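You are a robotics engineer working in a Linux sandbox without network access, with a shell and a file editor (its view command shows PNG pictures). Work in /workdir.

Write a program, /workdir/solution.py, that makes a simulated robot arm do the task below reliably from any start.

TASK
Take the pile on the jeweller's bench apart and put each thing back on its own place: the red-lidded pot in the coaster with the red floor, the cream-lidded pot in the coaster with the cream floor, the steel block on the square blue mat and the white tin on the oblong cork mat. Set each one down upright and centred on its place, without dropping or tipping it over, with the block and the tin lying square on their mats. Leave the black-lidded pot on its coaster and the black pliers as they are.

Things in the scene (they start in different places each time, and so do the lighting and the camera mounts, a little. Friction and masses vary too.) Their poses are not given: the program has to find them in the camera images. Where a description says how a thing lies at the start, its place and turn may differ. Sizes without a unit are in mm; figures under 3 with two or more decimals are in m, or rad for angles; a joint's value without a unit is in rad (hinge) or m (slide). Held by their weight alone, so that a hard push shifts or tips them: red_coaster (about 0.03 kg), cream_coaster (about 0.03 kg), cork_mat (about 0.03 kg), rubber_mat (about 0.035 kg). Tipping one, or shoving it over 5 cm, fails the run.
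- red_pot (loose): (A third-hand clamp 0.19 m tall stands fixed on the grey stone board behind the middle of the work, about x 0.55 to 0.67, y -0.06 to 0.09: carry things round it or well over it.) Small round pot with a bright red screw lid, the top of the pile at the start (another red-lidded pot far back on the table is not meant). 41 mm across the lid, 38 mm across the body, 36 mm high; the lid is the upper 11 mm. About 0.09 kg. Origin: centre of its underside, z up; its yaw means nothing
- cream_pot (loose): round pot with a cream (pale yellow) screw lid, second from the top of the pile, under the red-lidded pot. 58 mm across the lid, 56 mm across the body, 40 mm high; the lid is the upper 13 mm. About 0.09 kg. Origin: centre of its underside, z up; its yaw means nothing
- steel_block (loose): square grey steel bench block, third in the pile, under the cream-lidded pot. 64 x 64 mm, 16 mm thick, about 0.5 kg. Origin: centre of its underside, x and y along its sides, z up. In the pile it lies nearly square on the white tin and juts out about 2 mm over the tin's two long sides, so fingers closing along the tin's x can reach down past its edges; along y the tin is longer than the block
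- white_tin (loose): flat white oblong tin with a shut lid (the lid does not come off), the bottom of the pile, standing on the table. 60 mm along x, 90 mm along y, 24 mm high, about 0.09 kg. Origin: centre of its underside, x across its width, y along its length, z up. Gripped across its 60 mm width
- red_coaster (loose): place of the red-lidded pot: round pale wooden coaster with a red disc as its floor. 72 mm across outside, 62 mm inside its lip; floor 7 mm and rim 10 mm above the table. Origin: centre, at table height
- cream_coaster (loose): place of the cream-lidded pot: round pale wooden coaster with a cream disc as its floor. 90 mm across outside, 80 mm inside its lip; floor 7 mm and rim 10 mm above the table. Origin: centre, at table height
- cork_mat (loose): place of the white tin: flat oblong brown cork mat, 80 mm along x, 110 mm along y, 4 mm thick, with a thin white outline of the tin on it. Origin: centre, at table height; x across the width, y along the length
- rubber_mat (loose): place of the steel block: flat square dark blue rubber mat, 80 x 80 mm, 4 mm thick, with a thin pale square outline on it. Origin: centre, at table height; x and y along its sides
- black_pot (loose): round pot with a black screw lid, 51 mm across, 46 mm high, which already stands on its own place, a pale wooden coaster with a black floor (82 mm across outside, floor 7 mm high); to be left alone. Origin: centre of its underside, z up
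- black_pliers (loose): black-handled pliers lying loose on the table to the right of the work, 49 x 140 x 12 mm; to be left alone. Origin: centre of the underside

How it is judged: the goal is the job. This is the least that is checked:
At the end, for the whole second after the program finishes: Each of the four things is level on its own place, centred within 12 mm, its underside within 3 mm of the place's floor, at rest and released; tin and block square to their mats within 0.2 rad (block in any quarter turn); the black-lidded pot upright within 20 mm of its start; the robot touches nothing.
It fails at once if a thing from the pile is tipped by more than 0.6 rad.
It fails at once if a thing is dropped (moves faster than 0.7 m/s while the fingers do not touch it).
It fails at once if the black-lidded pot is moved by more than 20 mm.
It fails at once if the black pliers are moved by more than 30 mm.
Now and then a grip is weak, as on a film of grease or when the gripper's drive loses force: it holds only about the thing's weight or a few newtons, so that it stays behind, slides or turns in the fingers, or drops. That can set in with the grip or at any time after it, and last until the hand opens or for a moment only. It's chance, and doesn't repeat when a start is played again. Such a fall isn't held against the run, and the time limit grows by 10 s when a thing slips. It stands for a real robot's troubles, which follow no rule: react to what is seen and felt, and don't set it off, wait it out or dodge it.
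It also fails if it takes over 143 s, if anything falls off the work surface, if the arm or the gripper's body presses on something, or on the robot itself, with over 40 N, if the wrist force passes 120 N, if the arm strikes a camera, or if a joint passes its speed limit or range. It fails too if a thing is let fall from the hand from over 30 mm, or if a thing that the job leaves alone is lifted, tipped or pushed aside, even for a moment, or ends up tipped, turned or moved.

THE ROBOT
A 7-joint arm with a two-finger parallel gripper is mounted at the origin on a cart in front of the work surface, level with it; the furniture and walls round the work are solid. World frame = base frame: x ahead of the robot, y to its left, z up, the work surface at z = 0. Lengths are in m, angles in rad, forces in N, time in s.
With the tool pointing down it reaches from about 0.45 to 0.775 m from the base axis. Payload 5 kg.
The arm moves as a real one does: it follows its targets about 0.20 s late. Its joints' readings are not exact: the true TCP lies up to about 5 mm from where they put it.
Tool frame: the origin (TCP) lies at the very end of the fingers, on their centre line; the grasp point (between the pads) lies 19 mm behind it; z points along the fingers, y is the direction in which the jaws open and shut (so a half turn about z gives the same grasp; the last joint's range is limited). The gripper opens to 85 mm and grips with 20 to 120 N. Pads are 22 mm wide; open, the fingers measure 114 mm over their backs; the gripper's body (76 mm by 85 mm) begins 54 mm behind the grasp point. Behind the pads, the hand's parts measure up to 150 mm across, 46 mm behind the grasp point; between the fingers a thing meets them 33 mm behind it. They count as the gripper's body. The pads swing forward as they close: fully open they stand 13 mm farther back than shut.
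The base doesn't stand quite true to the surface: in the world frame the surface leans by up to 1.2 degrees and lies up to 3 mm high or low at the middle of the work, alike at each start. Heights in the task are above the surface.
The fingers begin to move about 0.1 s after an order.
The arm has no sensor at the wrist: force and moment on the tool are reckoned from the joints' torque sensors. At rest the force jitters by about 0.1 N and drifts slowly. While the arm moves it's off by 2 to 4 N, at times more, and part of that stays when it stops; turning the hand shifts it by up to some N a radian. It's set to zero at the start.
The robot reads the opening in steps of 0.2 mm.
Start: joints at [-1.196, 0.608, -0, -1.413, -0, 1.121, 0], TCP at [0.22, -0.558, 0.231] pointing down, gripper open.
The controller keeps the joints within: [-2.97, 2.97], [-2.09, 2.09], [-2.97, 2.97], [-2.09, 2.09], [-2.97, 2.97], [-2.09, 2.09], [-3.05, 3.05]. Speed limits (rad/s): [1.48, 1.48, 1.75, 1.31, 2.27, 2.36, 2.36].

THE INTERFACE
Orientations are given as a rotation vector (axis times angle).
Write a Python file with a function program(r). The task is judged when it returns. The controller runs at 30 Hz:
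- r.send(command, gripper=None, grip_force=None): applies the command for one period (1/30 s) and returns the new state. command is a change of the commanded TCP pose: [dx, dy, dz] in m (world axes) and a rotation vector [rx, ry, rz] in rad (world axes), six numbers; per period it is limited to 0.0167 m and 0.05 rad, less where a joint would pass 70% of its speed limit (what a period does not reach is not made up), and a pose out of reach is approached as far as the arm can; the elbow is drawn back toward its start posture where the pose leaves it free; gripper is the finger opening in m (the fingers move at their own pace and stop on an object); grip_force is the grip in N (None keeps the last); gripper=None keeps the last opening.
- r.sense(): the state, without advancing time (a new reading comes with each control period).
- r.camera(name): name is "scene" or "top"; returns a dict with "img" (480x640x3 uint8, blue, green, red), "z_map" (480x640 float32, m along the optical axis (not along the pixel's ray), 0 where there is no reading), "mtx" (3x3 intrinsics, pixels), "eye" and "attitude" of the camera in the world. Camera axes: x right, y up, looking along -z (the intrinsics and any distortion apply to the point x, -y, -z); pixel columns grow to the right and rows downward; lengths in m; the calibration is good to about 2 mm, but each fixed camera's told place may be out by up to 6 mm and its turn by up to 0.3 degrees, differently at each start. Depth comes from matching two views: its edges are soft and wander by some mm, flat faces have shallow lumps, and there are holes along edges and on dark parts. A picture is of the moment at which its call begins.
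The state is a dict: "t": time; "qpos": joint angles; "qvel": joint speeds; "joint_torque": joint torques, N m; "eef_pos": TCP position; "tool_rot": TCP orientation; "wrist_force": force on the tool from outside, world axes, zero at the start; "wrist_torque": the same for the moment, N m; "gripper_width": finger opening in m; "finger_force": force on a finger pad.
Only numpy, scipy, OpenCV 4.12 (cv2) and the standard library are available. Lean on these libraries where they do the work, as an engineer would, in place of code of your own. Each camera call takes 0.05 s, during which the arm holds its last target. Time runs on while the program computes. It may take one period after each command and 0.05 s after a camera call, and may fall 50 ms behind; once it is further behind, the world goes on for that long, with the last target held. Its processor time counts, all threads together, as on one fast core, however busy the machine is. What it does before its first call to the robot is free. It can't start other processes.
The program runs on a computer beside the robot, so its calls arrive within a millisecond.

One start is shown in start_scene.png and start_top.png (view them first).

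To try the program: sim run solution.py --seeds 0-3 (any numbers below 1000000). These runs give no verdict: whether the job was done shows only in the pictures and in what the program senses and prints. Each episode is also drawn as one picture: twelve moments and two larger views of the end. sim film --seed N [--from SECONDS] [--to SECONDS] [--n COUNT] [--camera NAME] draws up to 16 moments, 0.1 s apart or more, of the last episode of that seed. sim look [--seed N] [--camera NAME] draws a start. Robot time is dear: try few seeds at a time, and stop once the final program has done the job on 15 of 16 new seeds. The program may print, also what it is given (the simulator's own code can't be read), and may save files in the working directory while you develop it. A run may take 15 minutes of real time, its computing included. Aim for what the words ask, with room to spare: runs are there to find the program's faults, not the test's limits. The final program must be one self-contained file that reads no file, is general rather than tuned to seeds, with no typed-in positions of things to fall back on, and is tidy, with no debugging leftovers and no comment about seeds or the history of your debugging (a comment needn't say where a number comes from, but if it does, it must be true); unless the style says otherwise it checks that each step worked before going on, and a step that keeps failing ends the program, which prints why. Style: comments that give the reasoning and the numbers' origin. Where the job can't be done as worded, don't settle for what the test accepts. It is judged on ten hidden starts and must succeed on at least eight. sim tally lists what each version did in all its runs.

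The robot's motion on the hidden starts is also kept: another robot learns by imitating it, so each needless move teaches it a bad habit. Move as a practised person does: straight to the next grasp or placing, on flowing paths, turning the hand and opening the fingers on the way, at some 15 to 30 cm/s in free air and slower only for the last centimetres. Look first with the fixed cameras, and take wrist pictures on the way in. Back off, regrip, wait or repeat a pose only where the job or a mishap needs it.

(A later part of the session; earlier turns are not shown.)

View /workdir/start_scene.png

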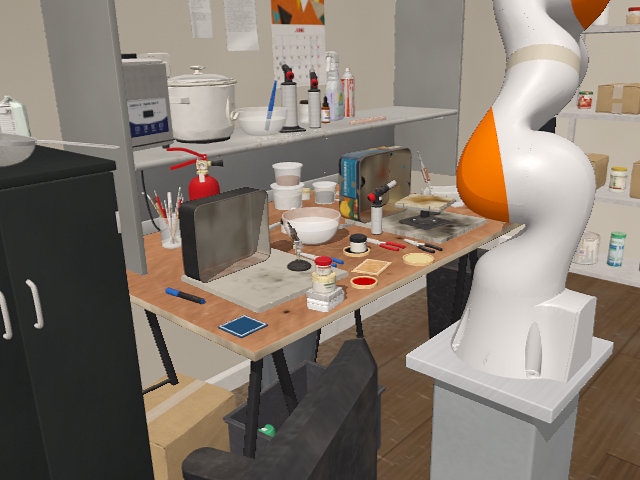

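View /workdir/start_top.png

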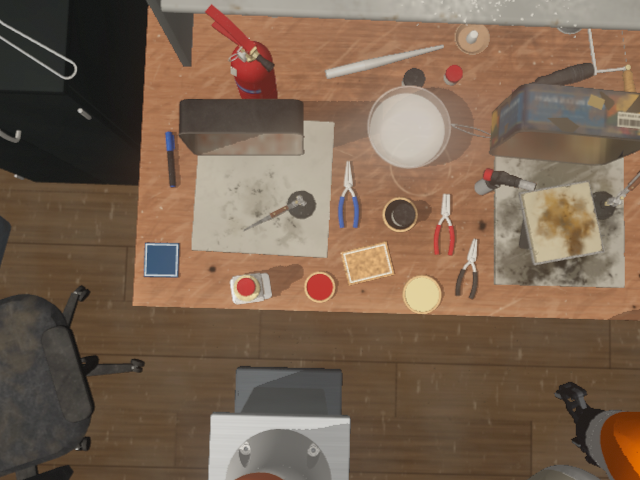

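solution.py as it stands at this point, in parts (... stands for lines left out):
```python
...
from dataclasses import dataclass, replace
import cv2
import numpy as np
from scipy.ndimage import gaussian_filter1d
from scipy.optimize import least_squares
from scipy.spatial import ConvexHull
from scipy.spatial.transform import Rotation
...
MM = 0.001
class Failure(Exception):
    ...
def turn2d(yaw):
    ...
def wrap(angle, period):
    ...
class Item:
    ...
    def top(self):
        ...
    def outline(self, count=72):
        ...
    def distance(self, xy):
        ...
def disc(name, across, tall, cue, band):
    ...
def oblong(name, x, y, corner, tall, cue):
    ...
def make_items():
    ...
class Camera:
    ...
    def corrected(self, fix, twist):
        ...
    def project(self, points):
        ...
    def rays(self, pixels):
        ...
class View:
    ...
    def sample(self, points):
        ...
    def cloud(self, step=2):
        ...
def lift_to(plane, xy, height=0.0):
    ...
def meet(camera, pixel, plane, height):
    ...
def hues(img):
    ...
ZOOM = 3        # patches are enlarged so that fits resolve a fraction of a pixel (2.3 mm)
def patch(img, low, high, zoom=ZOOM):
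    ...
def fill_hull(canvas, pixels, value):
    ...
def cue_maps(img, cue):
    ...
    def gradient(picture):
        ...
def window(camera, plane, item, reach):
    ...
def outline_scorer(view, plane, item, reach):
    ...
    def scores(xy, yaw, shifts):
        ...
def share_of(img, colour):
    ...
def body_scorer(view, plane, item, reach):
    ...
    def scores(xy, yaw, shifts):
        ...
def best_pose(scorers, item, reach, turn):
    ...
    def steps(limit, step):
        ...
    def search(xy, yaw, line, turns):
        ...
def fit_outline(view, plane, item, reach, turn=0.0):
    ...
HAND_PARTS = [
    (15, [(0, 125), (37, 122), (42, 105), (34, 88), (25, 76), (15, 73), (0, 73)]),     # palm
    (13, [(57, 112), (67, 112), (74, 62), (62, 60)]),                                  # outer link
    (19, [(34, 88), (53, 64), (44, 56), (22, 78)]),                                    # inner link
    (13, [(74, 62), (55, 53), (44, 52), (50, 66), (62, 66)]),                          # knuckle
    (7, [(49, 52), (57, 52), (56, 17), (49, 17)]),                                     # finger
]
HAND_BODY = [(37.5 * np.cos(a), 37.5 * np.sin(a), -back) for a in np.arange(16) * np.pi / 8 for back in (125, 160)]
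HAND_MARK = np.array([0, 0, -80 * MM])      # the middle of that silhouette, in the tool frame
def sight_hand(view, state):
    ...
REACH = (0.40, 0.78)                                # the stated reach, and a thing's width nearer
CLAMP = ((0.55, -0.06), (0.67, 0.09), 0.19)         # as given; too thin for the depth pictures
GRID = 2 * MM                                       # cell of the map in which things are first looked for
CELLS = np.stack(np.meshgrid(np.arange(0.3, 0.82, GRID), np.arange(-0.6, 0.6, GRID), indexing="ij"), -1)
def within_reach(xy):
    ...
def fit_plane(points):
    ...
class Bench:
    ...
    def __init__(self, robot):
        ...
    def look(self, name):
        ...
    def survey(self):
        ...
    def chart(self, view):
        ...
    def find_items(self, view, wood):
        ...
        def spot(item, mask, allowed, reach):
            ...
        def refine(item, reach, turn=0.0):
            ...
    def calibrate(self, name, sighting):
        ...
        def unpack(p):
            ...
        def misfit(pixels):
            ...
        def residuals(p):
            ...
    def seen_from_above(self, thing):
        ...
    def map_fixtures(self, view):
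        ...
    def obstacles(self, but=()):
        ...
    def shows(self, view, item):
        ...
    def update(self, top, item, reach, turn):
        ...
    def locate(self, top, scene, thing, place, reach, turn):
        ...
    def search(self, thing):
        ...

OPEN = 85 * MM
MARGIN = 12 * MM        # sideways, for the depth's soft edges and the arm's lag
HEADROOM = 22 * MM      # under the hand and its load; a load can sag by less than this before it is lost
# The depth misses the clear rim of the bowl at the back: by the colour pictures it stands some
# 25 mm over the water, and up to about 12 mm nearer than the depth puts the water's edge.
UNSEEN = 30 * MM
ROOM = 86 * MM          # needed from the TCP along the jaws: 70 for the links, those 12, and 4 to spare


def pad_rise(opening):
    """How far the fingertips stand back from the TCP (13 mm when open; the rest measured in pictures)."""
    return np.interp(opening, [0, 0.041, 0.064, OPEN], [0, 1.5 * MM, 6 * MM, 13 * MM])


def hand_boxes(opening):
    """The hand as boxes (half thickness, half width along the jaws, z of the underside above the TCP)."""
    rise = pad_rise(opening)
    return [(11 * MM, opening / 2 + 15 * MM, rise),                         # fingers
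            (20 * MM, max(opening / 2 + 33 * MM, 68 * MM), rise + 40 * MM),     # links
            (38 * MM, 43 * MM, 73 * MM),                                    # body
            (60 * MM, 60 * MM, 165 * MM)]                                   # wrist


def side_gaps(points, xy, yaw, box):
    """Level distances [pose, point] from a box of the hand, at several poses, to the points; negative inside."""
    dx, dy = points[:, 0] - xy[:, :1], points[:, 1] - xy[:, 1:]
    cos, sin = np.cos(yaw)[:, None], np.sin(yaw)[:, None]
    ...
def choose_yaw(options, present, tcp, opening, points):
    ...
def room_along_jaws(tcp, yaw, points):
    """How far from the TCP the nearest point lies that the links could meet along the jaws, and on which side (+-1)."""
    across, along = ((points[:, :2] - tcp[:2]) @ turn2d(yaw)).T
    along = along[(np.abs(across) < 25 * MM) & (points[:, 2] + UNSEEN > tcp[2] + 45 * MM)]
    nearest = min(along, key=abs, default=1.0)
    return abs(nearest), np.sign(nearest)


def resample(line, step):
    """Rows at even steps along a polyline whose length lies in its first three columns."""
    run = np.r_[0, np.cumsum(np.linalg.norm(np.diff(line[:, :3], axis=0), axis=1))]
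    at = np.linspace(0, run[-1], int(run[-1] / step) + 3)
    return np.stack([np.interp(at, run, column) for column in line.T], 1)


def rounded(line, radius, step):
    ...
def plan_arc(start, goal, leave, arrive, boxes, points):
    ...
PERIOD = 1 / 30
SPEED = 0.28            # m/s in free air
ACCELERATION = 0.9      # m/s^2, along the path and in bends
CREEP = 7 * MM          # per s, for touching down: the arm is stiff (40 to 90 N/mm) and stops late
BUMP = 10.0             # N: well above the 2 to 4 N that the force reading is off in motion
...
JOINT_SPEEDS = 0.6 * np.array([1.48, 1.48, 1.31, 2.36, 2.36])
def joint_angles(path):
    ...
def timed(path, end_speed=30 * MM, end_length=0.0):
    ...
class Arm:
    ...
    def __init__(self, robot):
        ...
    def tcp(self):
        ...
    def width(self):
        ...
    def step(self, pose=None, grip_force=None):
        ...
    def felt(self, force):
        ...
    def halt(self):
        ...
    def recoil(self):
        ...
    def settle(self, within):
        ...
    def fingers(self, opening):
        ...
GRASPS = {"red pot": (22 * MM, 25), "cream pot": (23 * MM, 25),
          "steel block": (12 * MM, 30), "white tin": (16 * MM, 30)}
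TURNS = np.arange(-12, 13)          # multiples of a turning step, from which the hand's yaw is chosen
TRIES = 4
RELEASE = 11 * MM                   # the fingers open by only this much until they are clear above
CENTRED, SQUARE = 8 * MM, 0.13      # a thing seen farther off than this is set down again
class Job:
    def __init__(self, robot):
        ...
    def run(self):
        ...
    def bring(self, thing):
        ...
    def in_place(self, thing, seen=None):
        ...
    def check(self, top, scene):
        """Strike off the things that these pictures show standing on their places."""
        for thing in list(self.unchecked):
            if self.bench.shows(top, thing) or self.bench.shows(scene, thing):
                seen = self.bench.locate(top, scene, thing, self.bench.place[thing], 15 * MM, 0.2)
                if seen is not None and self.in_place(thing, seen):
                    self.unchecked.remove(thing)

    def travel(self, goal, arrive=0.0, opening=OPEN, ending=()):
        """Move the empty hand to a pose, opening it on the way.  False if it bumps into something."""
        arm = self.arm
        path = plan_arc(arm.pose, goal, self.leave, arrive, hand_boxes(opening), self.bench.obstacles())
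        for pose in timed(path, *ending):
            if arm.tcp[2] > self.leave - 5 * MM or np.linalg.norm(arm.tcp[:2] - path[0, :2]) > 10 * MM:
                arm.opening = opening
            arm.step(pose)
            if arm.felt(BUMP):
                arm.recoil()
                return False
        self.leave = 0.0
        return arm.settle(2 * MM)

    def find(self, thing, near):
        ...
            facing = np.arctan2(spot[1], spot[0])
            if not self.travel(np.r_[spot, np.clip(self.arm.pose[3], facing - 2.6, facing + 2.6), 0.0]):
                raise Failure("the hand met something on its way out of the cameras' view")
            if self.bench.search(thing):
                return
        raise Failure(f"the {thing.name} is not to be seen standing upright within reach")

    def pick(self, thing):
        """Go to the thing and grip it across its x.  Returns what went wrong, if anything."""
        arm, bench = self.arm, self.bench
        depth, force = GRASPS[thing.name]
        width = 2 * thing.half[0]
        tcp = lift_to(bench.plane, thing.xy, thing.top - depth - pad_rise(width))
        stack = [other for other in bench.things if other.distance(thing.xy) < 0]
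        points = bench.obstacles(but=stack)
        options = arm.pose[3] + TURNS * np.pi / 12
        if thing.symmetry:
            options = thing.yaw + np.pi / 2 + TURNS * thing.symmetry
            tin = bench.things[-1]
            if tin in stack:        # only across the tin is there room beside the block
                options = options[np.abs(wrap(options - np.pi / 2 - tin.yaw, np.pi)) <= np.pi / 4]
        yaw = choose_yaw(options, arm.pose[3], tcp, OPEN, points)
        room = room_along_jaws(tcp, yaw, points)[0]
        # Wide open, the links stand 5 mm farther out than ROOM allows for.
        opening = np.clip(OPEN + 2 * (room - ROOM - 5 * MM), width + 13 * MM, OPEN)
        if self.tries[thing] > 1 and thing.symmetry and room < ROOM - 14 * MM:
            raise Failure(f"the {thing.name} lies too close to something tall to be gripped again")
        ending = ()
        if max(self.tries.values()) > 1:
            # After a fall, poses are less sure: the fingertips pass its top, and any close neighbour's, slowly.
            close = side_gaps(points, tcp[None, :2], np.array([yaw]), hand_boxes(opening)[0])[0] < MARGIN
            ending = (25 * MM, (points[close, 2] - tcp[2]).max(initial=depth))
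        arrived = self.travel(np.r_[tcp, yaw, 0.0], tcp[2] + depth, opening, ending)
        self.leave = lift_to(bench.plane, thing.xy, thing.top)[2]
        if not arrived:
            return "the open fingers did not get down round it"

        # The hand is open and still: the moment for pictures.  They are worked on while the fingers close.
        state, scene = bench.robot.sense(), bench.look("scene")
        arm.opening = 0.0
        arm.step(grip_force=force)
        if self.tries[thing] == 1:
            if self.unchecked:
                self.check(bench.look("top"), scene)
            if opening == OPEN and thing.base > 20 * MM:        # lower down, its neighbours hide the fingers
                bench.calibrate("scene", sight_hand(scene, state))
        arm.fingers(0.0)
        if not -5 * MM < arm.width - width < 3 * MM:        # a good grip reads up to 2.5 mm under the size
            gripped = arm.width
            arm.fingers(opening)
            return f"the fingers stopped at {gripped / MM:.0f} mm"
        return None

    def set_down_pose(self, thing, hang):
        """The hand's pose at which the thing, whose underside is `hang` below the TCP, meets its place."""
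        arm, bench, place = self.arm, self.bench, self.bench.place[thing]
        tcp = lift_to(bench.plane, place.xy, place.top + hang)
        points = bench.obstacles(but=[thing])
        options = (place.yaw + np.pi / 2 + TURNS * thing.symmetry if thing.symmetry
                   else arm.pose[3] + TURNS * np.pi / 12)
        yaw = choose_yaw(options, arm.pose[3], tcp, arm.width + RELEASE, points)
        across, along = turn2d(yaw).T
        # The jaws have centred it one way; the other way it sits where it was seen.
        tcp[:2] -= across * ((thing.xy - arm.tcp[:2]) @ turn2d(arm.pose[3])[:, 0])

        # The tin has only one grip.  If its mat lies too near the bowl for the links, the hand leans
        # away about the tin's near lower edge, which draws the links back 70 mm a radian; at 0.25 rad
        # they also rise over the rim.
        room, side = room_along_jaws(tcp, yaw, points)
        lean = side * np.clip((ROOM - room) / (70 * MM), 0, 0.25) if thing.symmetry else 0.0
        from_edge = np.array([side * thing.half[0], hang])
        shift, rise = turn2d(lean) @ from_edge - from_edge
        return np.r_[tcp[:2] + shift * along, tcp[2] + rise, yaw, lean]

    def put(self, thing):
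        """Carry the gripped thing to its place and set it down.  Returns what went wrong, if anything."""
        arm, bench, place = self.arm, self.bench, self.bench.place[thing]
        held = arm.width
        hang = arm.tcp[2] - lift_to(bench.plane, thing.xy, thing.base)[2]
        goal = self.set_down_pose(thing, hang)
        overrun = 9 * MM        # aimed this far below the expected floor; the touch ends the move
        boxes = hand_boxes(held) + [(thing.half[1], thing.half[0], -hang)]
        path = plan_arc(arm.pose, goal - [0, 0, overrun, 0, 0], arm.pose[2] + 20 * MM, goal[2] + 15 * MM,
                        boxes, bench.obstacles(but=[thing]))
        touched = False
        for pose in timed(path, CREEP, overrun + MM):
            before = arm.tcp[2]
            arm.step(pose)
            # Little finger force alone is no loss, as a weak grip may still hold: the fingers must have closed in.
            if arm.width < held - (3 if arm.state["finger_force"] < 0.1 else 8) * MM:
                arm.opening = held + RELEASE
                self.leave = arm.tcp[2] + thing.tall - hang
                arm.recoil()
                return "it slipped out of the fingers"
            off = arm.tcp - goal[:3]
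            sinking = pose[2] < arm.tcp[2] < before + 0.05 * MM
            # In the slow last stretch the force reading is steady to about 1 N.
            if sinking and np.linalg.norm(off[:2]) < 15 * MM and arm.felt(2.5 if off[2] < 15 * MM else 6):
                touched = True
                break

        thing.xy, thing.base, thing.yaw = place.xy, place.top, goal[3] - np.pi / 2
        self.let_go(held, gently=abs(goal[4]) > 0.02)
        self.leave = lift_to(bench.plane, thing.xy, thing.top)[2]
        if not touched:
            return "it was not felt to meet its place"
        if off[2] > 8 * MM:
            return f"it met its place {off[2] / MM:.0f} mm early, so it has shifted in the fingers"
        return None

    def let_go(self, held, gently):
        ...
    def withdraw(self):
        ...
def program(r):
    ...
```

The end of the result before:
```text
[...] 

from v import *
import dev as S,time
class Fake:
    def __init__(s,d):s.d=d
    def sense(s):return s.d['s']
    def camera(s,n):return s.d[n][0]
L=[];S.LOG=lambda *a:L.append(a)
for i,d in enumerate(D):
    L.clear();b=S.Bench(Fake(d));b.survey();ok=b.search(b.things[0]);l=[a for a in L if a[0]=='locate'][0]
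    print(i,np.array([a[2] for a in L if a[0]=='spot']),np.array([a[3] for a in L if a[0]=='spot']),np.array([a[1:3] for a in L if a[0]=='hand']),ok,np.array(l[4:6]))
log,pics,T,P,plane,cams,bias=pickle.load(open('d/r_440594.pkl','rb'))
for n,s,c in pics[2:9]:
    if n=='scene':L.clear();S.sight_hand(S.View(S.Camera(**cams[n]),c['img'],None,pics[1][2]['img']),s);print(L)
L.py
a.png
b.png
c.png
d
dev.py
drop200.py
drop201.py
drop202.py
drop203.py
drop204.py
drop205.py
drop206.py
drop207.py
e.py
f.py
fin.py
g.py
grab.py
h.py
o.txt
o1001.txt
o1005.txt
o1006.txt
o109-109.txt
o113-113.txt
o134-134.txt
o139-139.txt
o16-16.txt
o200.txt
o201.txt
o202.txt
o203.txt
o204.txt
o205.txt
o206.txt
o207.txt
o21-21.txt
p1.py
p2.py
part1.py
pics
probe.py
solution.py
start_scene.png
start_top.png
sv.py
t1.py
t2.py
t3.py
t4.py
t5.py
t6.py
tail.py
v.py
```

```bash
cd /workdir && cat > sur_tail.py <<'E'

import pickle
def LOG(*a): pass
def program(r):
    b=Bench(r);b.survey();np.set_printoptions(precision=3,suppress=True)
    out=[]
    for t in (b.things[3],b.places[3]):
        tcp=lift_to(b.plane,t.xy,2*MM)
        out+=[t.xy,round(wrap(t.yaw,np.pi),2),round(room_along_jaws(tcp,t.yaw+np.pi/2,b.obstacles(but=b.things))[0]*1000)]
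    print('SUR',*out)
    if min(out[2],out[5])<100:
        b.robot=None;pickle.dump((b.fixtures,b.plane,[vars(t) for t in b.things],vars(b.cameras['top']),b.first['top']),open('d/sur_%d.pkl'%(out[0][0]*1e4),'wb'))
E
cat p1.py p2.py sur_tail.py > sur.py; sim run sur.py --seeds 1017 | grep SUR; cat v.py; python3 - <<'E'
import glob,pickle,numpy as np
import dev as S
from v import *
np.set_printoptions(precision=3,suppress=True)
class Fake:
    def __init__(s,d):s.d=d
    def sense(s):return s.d['s']
    def camera(s,n):return s.d[n][0]
S.LOG=lambda *a:0
for d in D:
    b=S.Bench(Fake(d));b.survey();t=b.things[3];p=b.places[3];print(t.xy,round(S.wrap(t.yaw,np.pi),2),p.xy,round(S.wrap(p.yaw,np.pi),2))
E
```

```text
    SUR [ 0.655 -0.258] -0.05 71 [ 0.457 -0.333] 0.03 276
import numpy as np, pickle, glob, cv2
from scipy.spatial.transform import Rotation as R
def cloud(c):
    K=c['mtx'];z=c['z_map'];v,u=np.mgrid[:480,:640]
    p=np.stack([(u-K[0,2])/K[0,0]*z,-(v-K[1,2])/K[1,1]*z,-z],-1)
    return p@R.from_rotvec(c['attitude']).as_matrix().T+c['eye']
D=[pickle.load(open(f,'rb')) for f in sorted(glob.glob('d/g_*.pkl'))]
if __name__=='__main__':
    a=[cv2.resize(d['top'][0]['img'][150:340,110:510],None,fx=2,fy=2,interpolation=cv2.INTER_CUBIC) for d in D]
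    cv2.imwrite('a.png',np.vstack([np.hstack(a[i:i+2]) for i in range(0,8,2)]))
    a=[cv2.resize(d['scene'][0]['img'][200:370,180:480],None,fx=2.6,fy=2.6,interpolation=cv2.INTER_CUBIC) for d in D]
    cv2.imwrite('b.png',np.vstack([np.hstack(a[i:i+2]) for i in range(0,8,2)]))
    a=[]
    for c in D[0]['top'][:2]+D[1]['top'][:2]:
        P=cloud(c);h=np.clip((P[...,2]+.02)/.15*255,0,255).astype(np.uint8);im=cv2.applyColorMap(h,cv2.COLORMAP_TURBO);im[c['z_map']==0]=0
        a.append(cv2.resize(im[150:340,110:510],None,fx=2,fy=2,interpolation=cv2.INTER_NEAREST))
    cv2.imwrite('c.png',np.vstack([np.hstack(a[i:i+2]) for i in range(0,4,2)]))
[ 0.46  -0.314] 0.19 [0.443 0.098] 0.08
[ 0.632 -0.238] -1.47 [ 0.446 -0.176] 0.28
[0.448 0.14 ] 0.27 [0.449 0.258] -0.03
[ 0.438 -0.03 ] -0.06 [ 0.649 -0.261] -0.2
[ 0.646 -0.242] 1.38 [ 0.458 -0.035] 0.17
[ 0.455 -0.308] -0.26 [0.455 0.102] -0.09
[ 0.638 -0.248] -0.73 [ 0.455 -0.313] 0.2
[ 0.488 -0.181] 1.52 [0.443 0.266] 0.03
[ 0.45  -0.151] 0.53 [0.449 0.246] 0.17
[ 0.437 -0.055] 0.12 [0.456 0.096] 0.26
[0.474 0.239] -0.53 [ 0.454 -0.029] 0.17
[ 0.567 -0.256] 0.83 [ 0.441 -0.184] -0.05
[ 0.459 -0.198] -1.42 [ 0.607 -0.247] -0.03
[ 0.449 -0.035] -0.03 [ 0.443 -0.313] 0.01
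[0.549 0.288] -1.53 [0.455 0.111] -0.06
[ 0.583 -0.263] 0.98 [ 0.446 -0.166] 0.23
[0.485 0.299] 0.09 [ 0.656 -0.281] 0.29
[ 0.443 -0.04 ] -0.04 [0.451 0.232] -0.28
[ 0.455 -0.037] -0.29 [0.445 0.232] -0.28
[ 0.487 -0.183] 0.3 [ 0.444 -0.033] 0.07
[0.48  0.276] -0.94 [0.437 0.103] 0.19
[ 0.466 -0.316] 0.01 [ 0.663 -0.264] 0.12
[ 0.541 -0.258] 0.5 [0.451 0.104] -0.07
[0.443 0.096] -0.02 [ 0.642 -0.261] 0.18
[0.452 0.108] -0.11 [ 0.457 -0.312] 0.13
```

```bash
cd /workdir && cp p2.py p2_v1.py && python3 - <<'E'
s=open('p2.py').read()
def rep(a,b):
    global s
    assert s.count(a)==1,a
    s=s.replace(a,b)
rep('''those 12, and 4 to spare
''','''those 12, and 4 to spare
LEVER = 70 * MM         # a radian of lean draws the links on the raised side back by about this much
''')
rep('''def hand_boxes(opening):
    """The hand as boxes (half thickness, half width along the jaws, z of the underside above the TCP)."""
    rise = pad_rise(opening)
    return [(11 * MM, opening / 2 + 15 * MM, rise),                         # fingers
            (20 * MM, max(opening / 2 + 33 * MM, 68 * MM), rise + 40 * MM),     # links
            (38 * MM, 43 * MM, 73 * MM),                                    # body
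            (60 * MM, 60 * MM, 165 * MM)]                                   # wrist
''','''def hand_boxes(opening, lean=0.0):
    """The hand as upright boxes (half thickness, half width along the jaws, z of the underside above the TCP)."""
    rise = pad_rise(opening)
    boxes = [(11 * MM, opening / 2 + 15 * MM, rise),                            # fingers
             (20 * MM, max(opening / 2 + 33 * MM, 68 * MM), rise + 40 * MM),    # links
             (38 * MM, 43 * MM, 73 * MM),                                       # body
             (60 * MM, 60 * MM, 165 * MM)]                                      # wrist
    # A lean swings each out, by its top some 60 mm up, and dips one side.
    return [(thick, wide + abs(lean) * (z + 60 * MM), z - abs(lean) * wide) for thick, wide, z in boxes]
''')
rep('''def resample(line, step):''','''def lean_for_room(tcp, yaw, points):
    """The lean that keeps the links off the nearest such point.  At 0.25 rad they also rise over the bowl's rim."""
    room, side = room_along_jaws(tcp, yaw, points)
    return side * np.clip((ROOM - room) / LEVER, 0, 0.25)


def resample(line, step):''')
a=s.index('    def pick(self, thing):');b=s.index('        arrived = self.travel(')
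s=s[:a]+'''    def grip_pose(self, thing):
        """The hand's pose and opening for gripping the thing, and the length of the descent to be made slowly."""
        arm, bench, tin = self.arm, self.bench, self.bench.things[-1]
        depth, width = GRASPS[thing.name][0], 2 * thing.half[0]
        tcp = lift_to(bench.plane, thing.xy, thing.top - depth - pad_rise(width))
        stack = [other for other in bench.things if other.distance(thing.xy) < 0]
        points = bench.obstacles(but=stack)
        options = (thing.yaw + np.pi / 2 + TURNS * thing.symmetry if thing.symmetry
                   else arm.pose[3] + TURNS * np.pi / 12)
        cramped = False
        if thing.symmetry and tin in stack:
            # Across the tin the block's edges are plain to see and free below.  It is gripped
            # along the tin, the tips 4 mm over the lid, only if the bowl leaves no room across.
            cramped = room_along_jaws(tcp, tin.yaw + np.pi / 2, points)[0] < ROOM
            across = np.abs(wrap(options - np.pi / 2 - tin.yaw, np.pi)) <= np.pi / 4
            options = options[~across if cramped and thing is not tin else across]
        yaw = choose_yaw(options, arm.pose[3], tcp, OPEN, points)
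        # The tin has only one grip, so there the hand must lean away instead.
        lean = lean_for_room(tcp, yaw, points) if thing is tin else 0.0
        room = room_along_jaws(tcp, yaw, points)[0] + LEVER * abs(lean)
        if thing.symmetry and room < ROOM - 14 * MM:
            raise Failure(f"the {thing.name} lies too close to something tall to be gripped")
        # Wide open, the links stand 5 mm farther out than ROOM allows for.
        opening = np.clip(OPEN + 2 * (room - ROOM - 5 * MM), width + 13 * MM, OPEN)
        # Leaning, the fingertips stay centred on the tin, and the lower one 3 mm or more above the surface.
        tcp += np.r_[pad_rise(opening) * lean * turn2d(yaw)[:, 1], 10 * MM * abs(lean)]
        slow = 0.0
        if cramped or max(self.tries.values()) > 1:
            # With little room, or less sure poses after a fall, the tips pass its top and any neighbour's slowly.
            close = side_gaps(points, tcp[None, :2], np.array([yaw]), hand_boxes(opening)[0])[0] < MARGIN
            slow = (points[close, 2] - tcp[2]).max(initial=depth)
        return np.r_[tcp, yaw, lean], opening, slow

    def pick(self, thing):
        """Go to the thing and grip it.  Returns what went wrong, if anything."""
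        arm, bench = self.arm, self.bench
        depth, force = GRASPS[thing.name]
        goal, opening, slow = self.grip_pose(thing)
'''+s[b:]
rep("arrived = self.travel(np.r_[tcp, yaw, 0.0], tcp[2] + depth, opening, ending)","arrived = self.travel(goal, goal[2] + depth, opening, slow)")
rep("def travel(self, goal, arrive=0.0, opening=OPEN, ending=()):","def travel(self, goal, arrive=0.0, opening=OPEN, slow=0.0):")
rep("self.leave, arrive, hand_boxes(opening), self","self.leave, arrive, hand_boxes(opening, goal[4]), self")
rep("timed(path, *ending)","timed(path, end_length=slow)")
rep('''        if not -5 * MM < arm.width - width < 3 * MM:        # a good grip reads up to 2.5 mm under the size
''','''        # A good grip reads up to 2.5 mm under the size; leaning jaws span a slant through the thing.
        if not -5 * MM < arm.width - 2 * thing.half[0] < 3 * MM + thing.tall * abs(goal[4]):
''')
a=s.index('        # The tin has only one grip.  If its mat');b=s.index('    def put(self')
s=s[:a]+'''        # A thing that was gripped at a lean keeps it, which keeps the thing level.  If the place lies
        # too near the bowl for the links, the hand leans away about the thing's near lower edge.
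        lean = max(arm.pose[4], lean_for_room(tcp, yaw, points) if thing.symmetry else 0.0, key=abs)
        from_edge = np.array([np.sign(lean - arm.pose[4]) * thing.half[0], hang])
        shift, rise = turn2d(lean - arm.pose[4]) @ from_edge - from_edge
        return np.r_[tcp[:2] + shift * along, tcp[2] + rise, yaw, lean]

'''+s[b:]
rep("boxes = hand_boxes(held) + [","boxes = hand_boxes(held, arm.pose[4]) + [")
open('p2.py','w').write(s)
E
cat p1.py p2.py tail.py > dev.py
cat > sur_tail.py <<'E'

def LOG(*a): pass
def program(r):
    b=Bench(r);b.survey();np.set_printoptions(precision=3,suppress=True)
    t=b.things[3]
    for o,p in zip(b.things[:3],b.places): o.xy,o.yaw,o.base=p.xy,p.yaw,p.top
    print('SUR',t.xy,round(wrap(t.yaw,np.pi),2),round(room_along_jaws(lift_to(b.plane,t.xy,3*MM),t.yaw+np.pi/2,b.obstacles(but=[t]))[0]*1000))
E
cat p1.py p2.py sur_tail.py > sur.py; sim run dev.py --seeds 1017 > o.txt & sim run sur.py --seeds 2000-2047 > osur.txt; wait; cat o.txt; grep -E 'SUR|seed.*(ran|stopped)' osur.txt | cut -c1-40 | paste - - | sort -k1,1 | awk '$NF<115'; grep -c SUR osur.txt; tail -3 osur.txt
```

```text
seed 1017: ran (31.19 s, 0.46 s of it while the program computed)
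  peaks (forces smoothed over 0.04 s; joint_speed as a share of its limit): {'wrist_N': 28.72, 'joint_speed': 0.6}
  printed:
    0.10 spot red pot 1.0 0.6464
    0.10 spot cream pot 0 0.6432
    0.16 spot white tin 0 0.56
    0.16 spot steel block 0 0.4341
    0.16 spot red coaster 0.964 0.8068
    0.21 spot cream coaster 0.8328 0.6669
    0.21 spot blue mat 0.8185 0.6016
    0.28 spot cork mat 0.6302 0.4996
    0.28 hand 0.7688 0.8447 [ 3.33 -0.67]
    3.25 hand 0.5948 0.773 [0.33 0.33]
    3.72 grip red pot 0.0386 24.7001 0.085 [-4.72 13.13  3.62] 0.0065
    6.78 touch red pot True [ 0.05 -0.2  -0.42] [437.75 -40.95  19.45] 0.0 0.0
    6.87 update cream pot 0.6355 [0. 0.] 0.0
    9.43 locate red pot 0.007 [437.58 -40.44] 0.302 [ 0.3 -1.2] 0.0 True True
    red pot: seen 1.2 mm and 0.00 rad off its place
    9.43 hand 0.6109 0.8272 [0.   0.67]
    9.73 grip cream pot 0.0567 25.7861 0.085 [-4.75 13.    4.38] 0.0063
    13.80 touch cream pot True [-0.02 -0.21 -0.47] [441.06 232.71  23.46] 0.0 0.0
    13.88 update steel block 0.5114 [-0.3 -6. ] 0.03
    17.62 locate cream pot 0.007 [441.07 232.95] 0.2454 [ 0.  -1.5] 0.0 True True
    cream pot: seen 1.5 mm and 0.00 rad off its place
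    17.62 hand 0.6106 0.8651 [-0.33  0.67]
    17.88 grip steel block 0.0632 33.6456 0.085 [-4.81 12.9   4.89] 0.0058
    20.45 touch steel block True [ 0.04  0.   -0.09] [ 469.27 -191.5     1.95] 0.0 0.0
    20.53 update white tin 0.6766 [-0.9  0.3] -0.01
    23.47 locate steel block 0.004 [ 468.99 -191.47] 0.4124 [0. 0.] 0.0 False True
    steel block: seen 0.0 mm and 0.00 rad off its place
    23.67 grip white tin 0.0607 30.2119 0.075 [-4.81 12.9   4.89] 0.0058
    26.13 touch white tin True [0.18 0.08 0.42] [ 457.6  -333.2     8.08] -0.0002 0.1974
    27.63 locate white tin 0.004 [ 457.41 -333.18] 0.5431 [-0.9 -2.4] 0.0 False True
    white tin: seen 2.6 mm and 0.00 rad off its place
    Done: all four things were seen standing on their places.
    27.63 end
    FINAL red pot (array([ 0. , -1.5]), '') [437.9  -40.77]
    FINAL cream pot (array([ 0. , -1.5]), '') [441.31 232.57]
    FINAL steel block (array([0., 0.]), np.float64(0.0)) [ 468.99 -191.47]
    FINAL white tin (array([-1.5, -1.5]), np.float64(0.0)) [ 457.41 -333.18]
    tag 453895
seed 1017 drawn, picture: /workdir/pics/film_142_1017.png
1 run
seed 2000: ran (1.78 s, 0.38 s of it whi	    SUR [0.451 0.107] 0.13 112
seed 2001: ran (1.54 s, 0.14 s of it whi	    SUR [ 0.439 -0.035] -0.01 110
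seed 2005: ran (2.02 s, 0.62 s of it whi	    SUR [0.451 0.102] 0.11 98
seed 2006: ran (1.97 s, 0.57 s of it whi	    SUR [ 0.489 -0.215] 1.39 74
seed 2011: ran (1.67 s, 0.27 s of it whi	    SUR [ 0.443 -0.019] 0.0 107
seed 2014: ran (1.76 s, 0.36 s of it whi	    SUR [0.453 0.107] -0.11 98
seed 2015: ran (1.69 s, 0.29 s of it whi	    SUR [ 0.44  -0.048] -0.21 110
seed 2016: ran (1.71 s, 0.31 s of it whi	    SUR [ 0.637 -0.269] -0.27 91
seed 2017: ran (1.71 s, 0.31 s of it whi	    SUR [0.455 0.106] -0.17 96
seed 2018: ran (1.72 s, 0.32 s of it whi	    SUR [ 0.538 -0.214] -0.7 87
seed 2019: ran (1.92 s, 0.53 s of it whi	    SUR [ 0.621 -0.261] -0.03 105
seed 2022: ran (1.52 s, 0.12 s of it whi	    SUR [0.444 0.09 ] 0.09 104
seed 2026: ran (1.71 s, 0.31 s of it whi	    SUR [ 0.442 -0.029] -0.28 109
seed 2028: ran (1.79 s, 0.39 s of it whi	    SUR [ 0.575 -0.255] 0.18 109
seed 2030: ran (1.7 s, 0.3 s of it while	    SUR [ 0.653 -0.256] -0.07 66
seed 2031: ran (1.75 s, 0.35 s of it whi	    SUR [ 0.445 -0.014] 0.09 105
seed 2032: ran (1.66 s, 0.26 s of it whi	    SUR [ 0.438 -0.045] 0.0 112
seed 2033: ran (1.75 s, 0.35 s of it whi	    SUR [ 0.475 -0.283] -1.54 99
seed 2034: ran (1.52 s, 0.12 s of it whi	    SUR [0.44  0.107] -0.12 111
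seed 2035: ran (1.77 s, 0.38 s of it whi	    SUR [ 0.595 -0.249] 0.02 110
seed 2036: ran (1.75 s, 0.35 s of it whi	    SUR [0.458 0.097] -0.15 92
seed 2037: ran (1.71 s, 0.31 s of it whi	    SUR [ 0.451 -0.049] -0.26 98
seed 2039: ran (1.72 s, 0.32 s of it whi	    SUR [ 0.44  -0.031] 0.17 108
seed 2040: ran (1.71 s, 0.31 s of it whi	    SUR [ 0.44  -0.027] 0.1 109
seed 2042: ran (1.75 s, 0.35 s of it whi	    SUR [ 0.455 -0.092] 0.23 100
seed 2043: ran (1.72 s, 0.33 s of it whi	    SUR [ 0.632 -0.259] 0.24 103
48
  printed:
    SUR [0.448 0.296] 1.35 161
48 run
```

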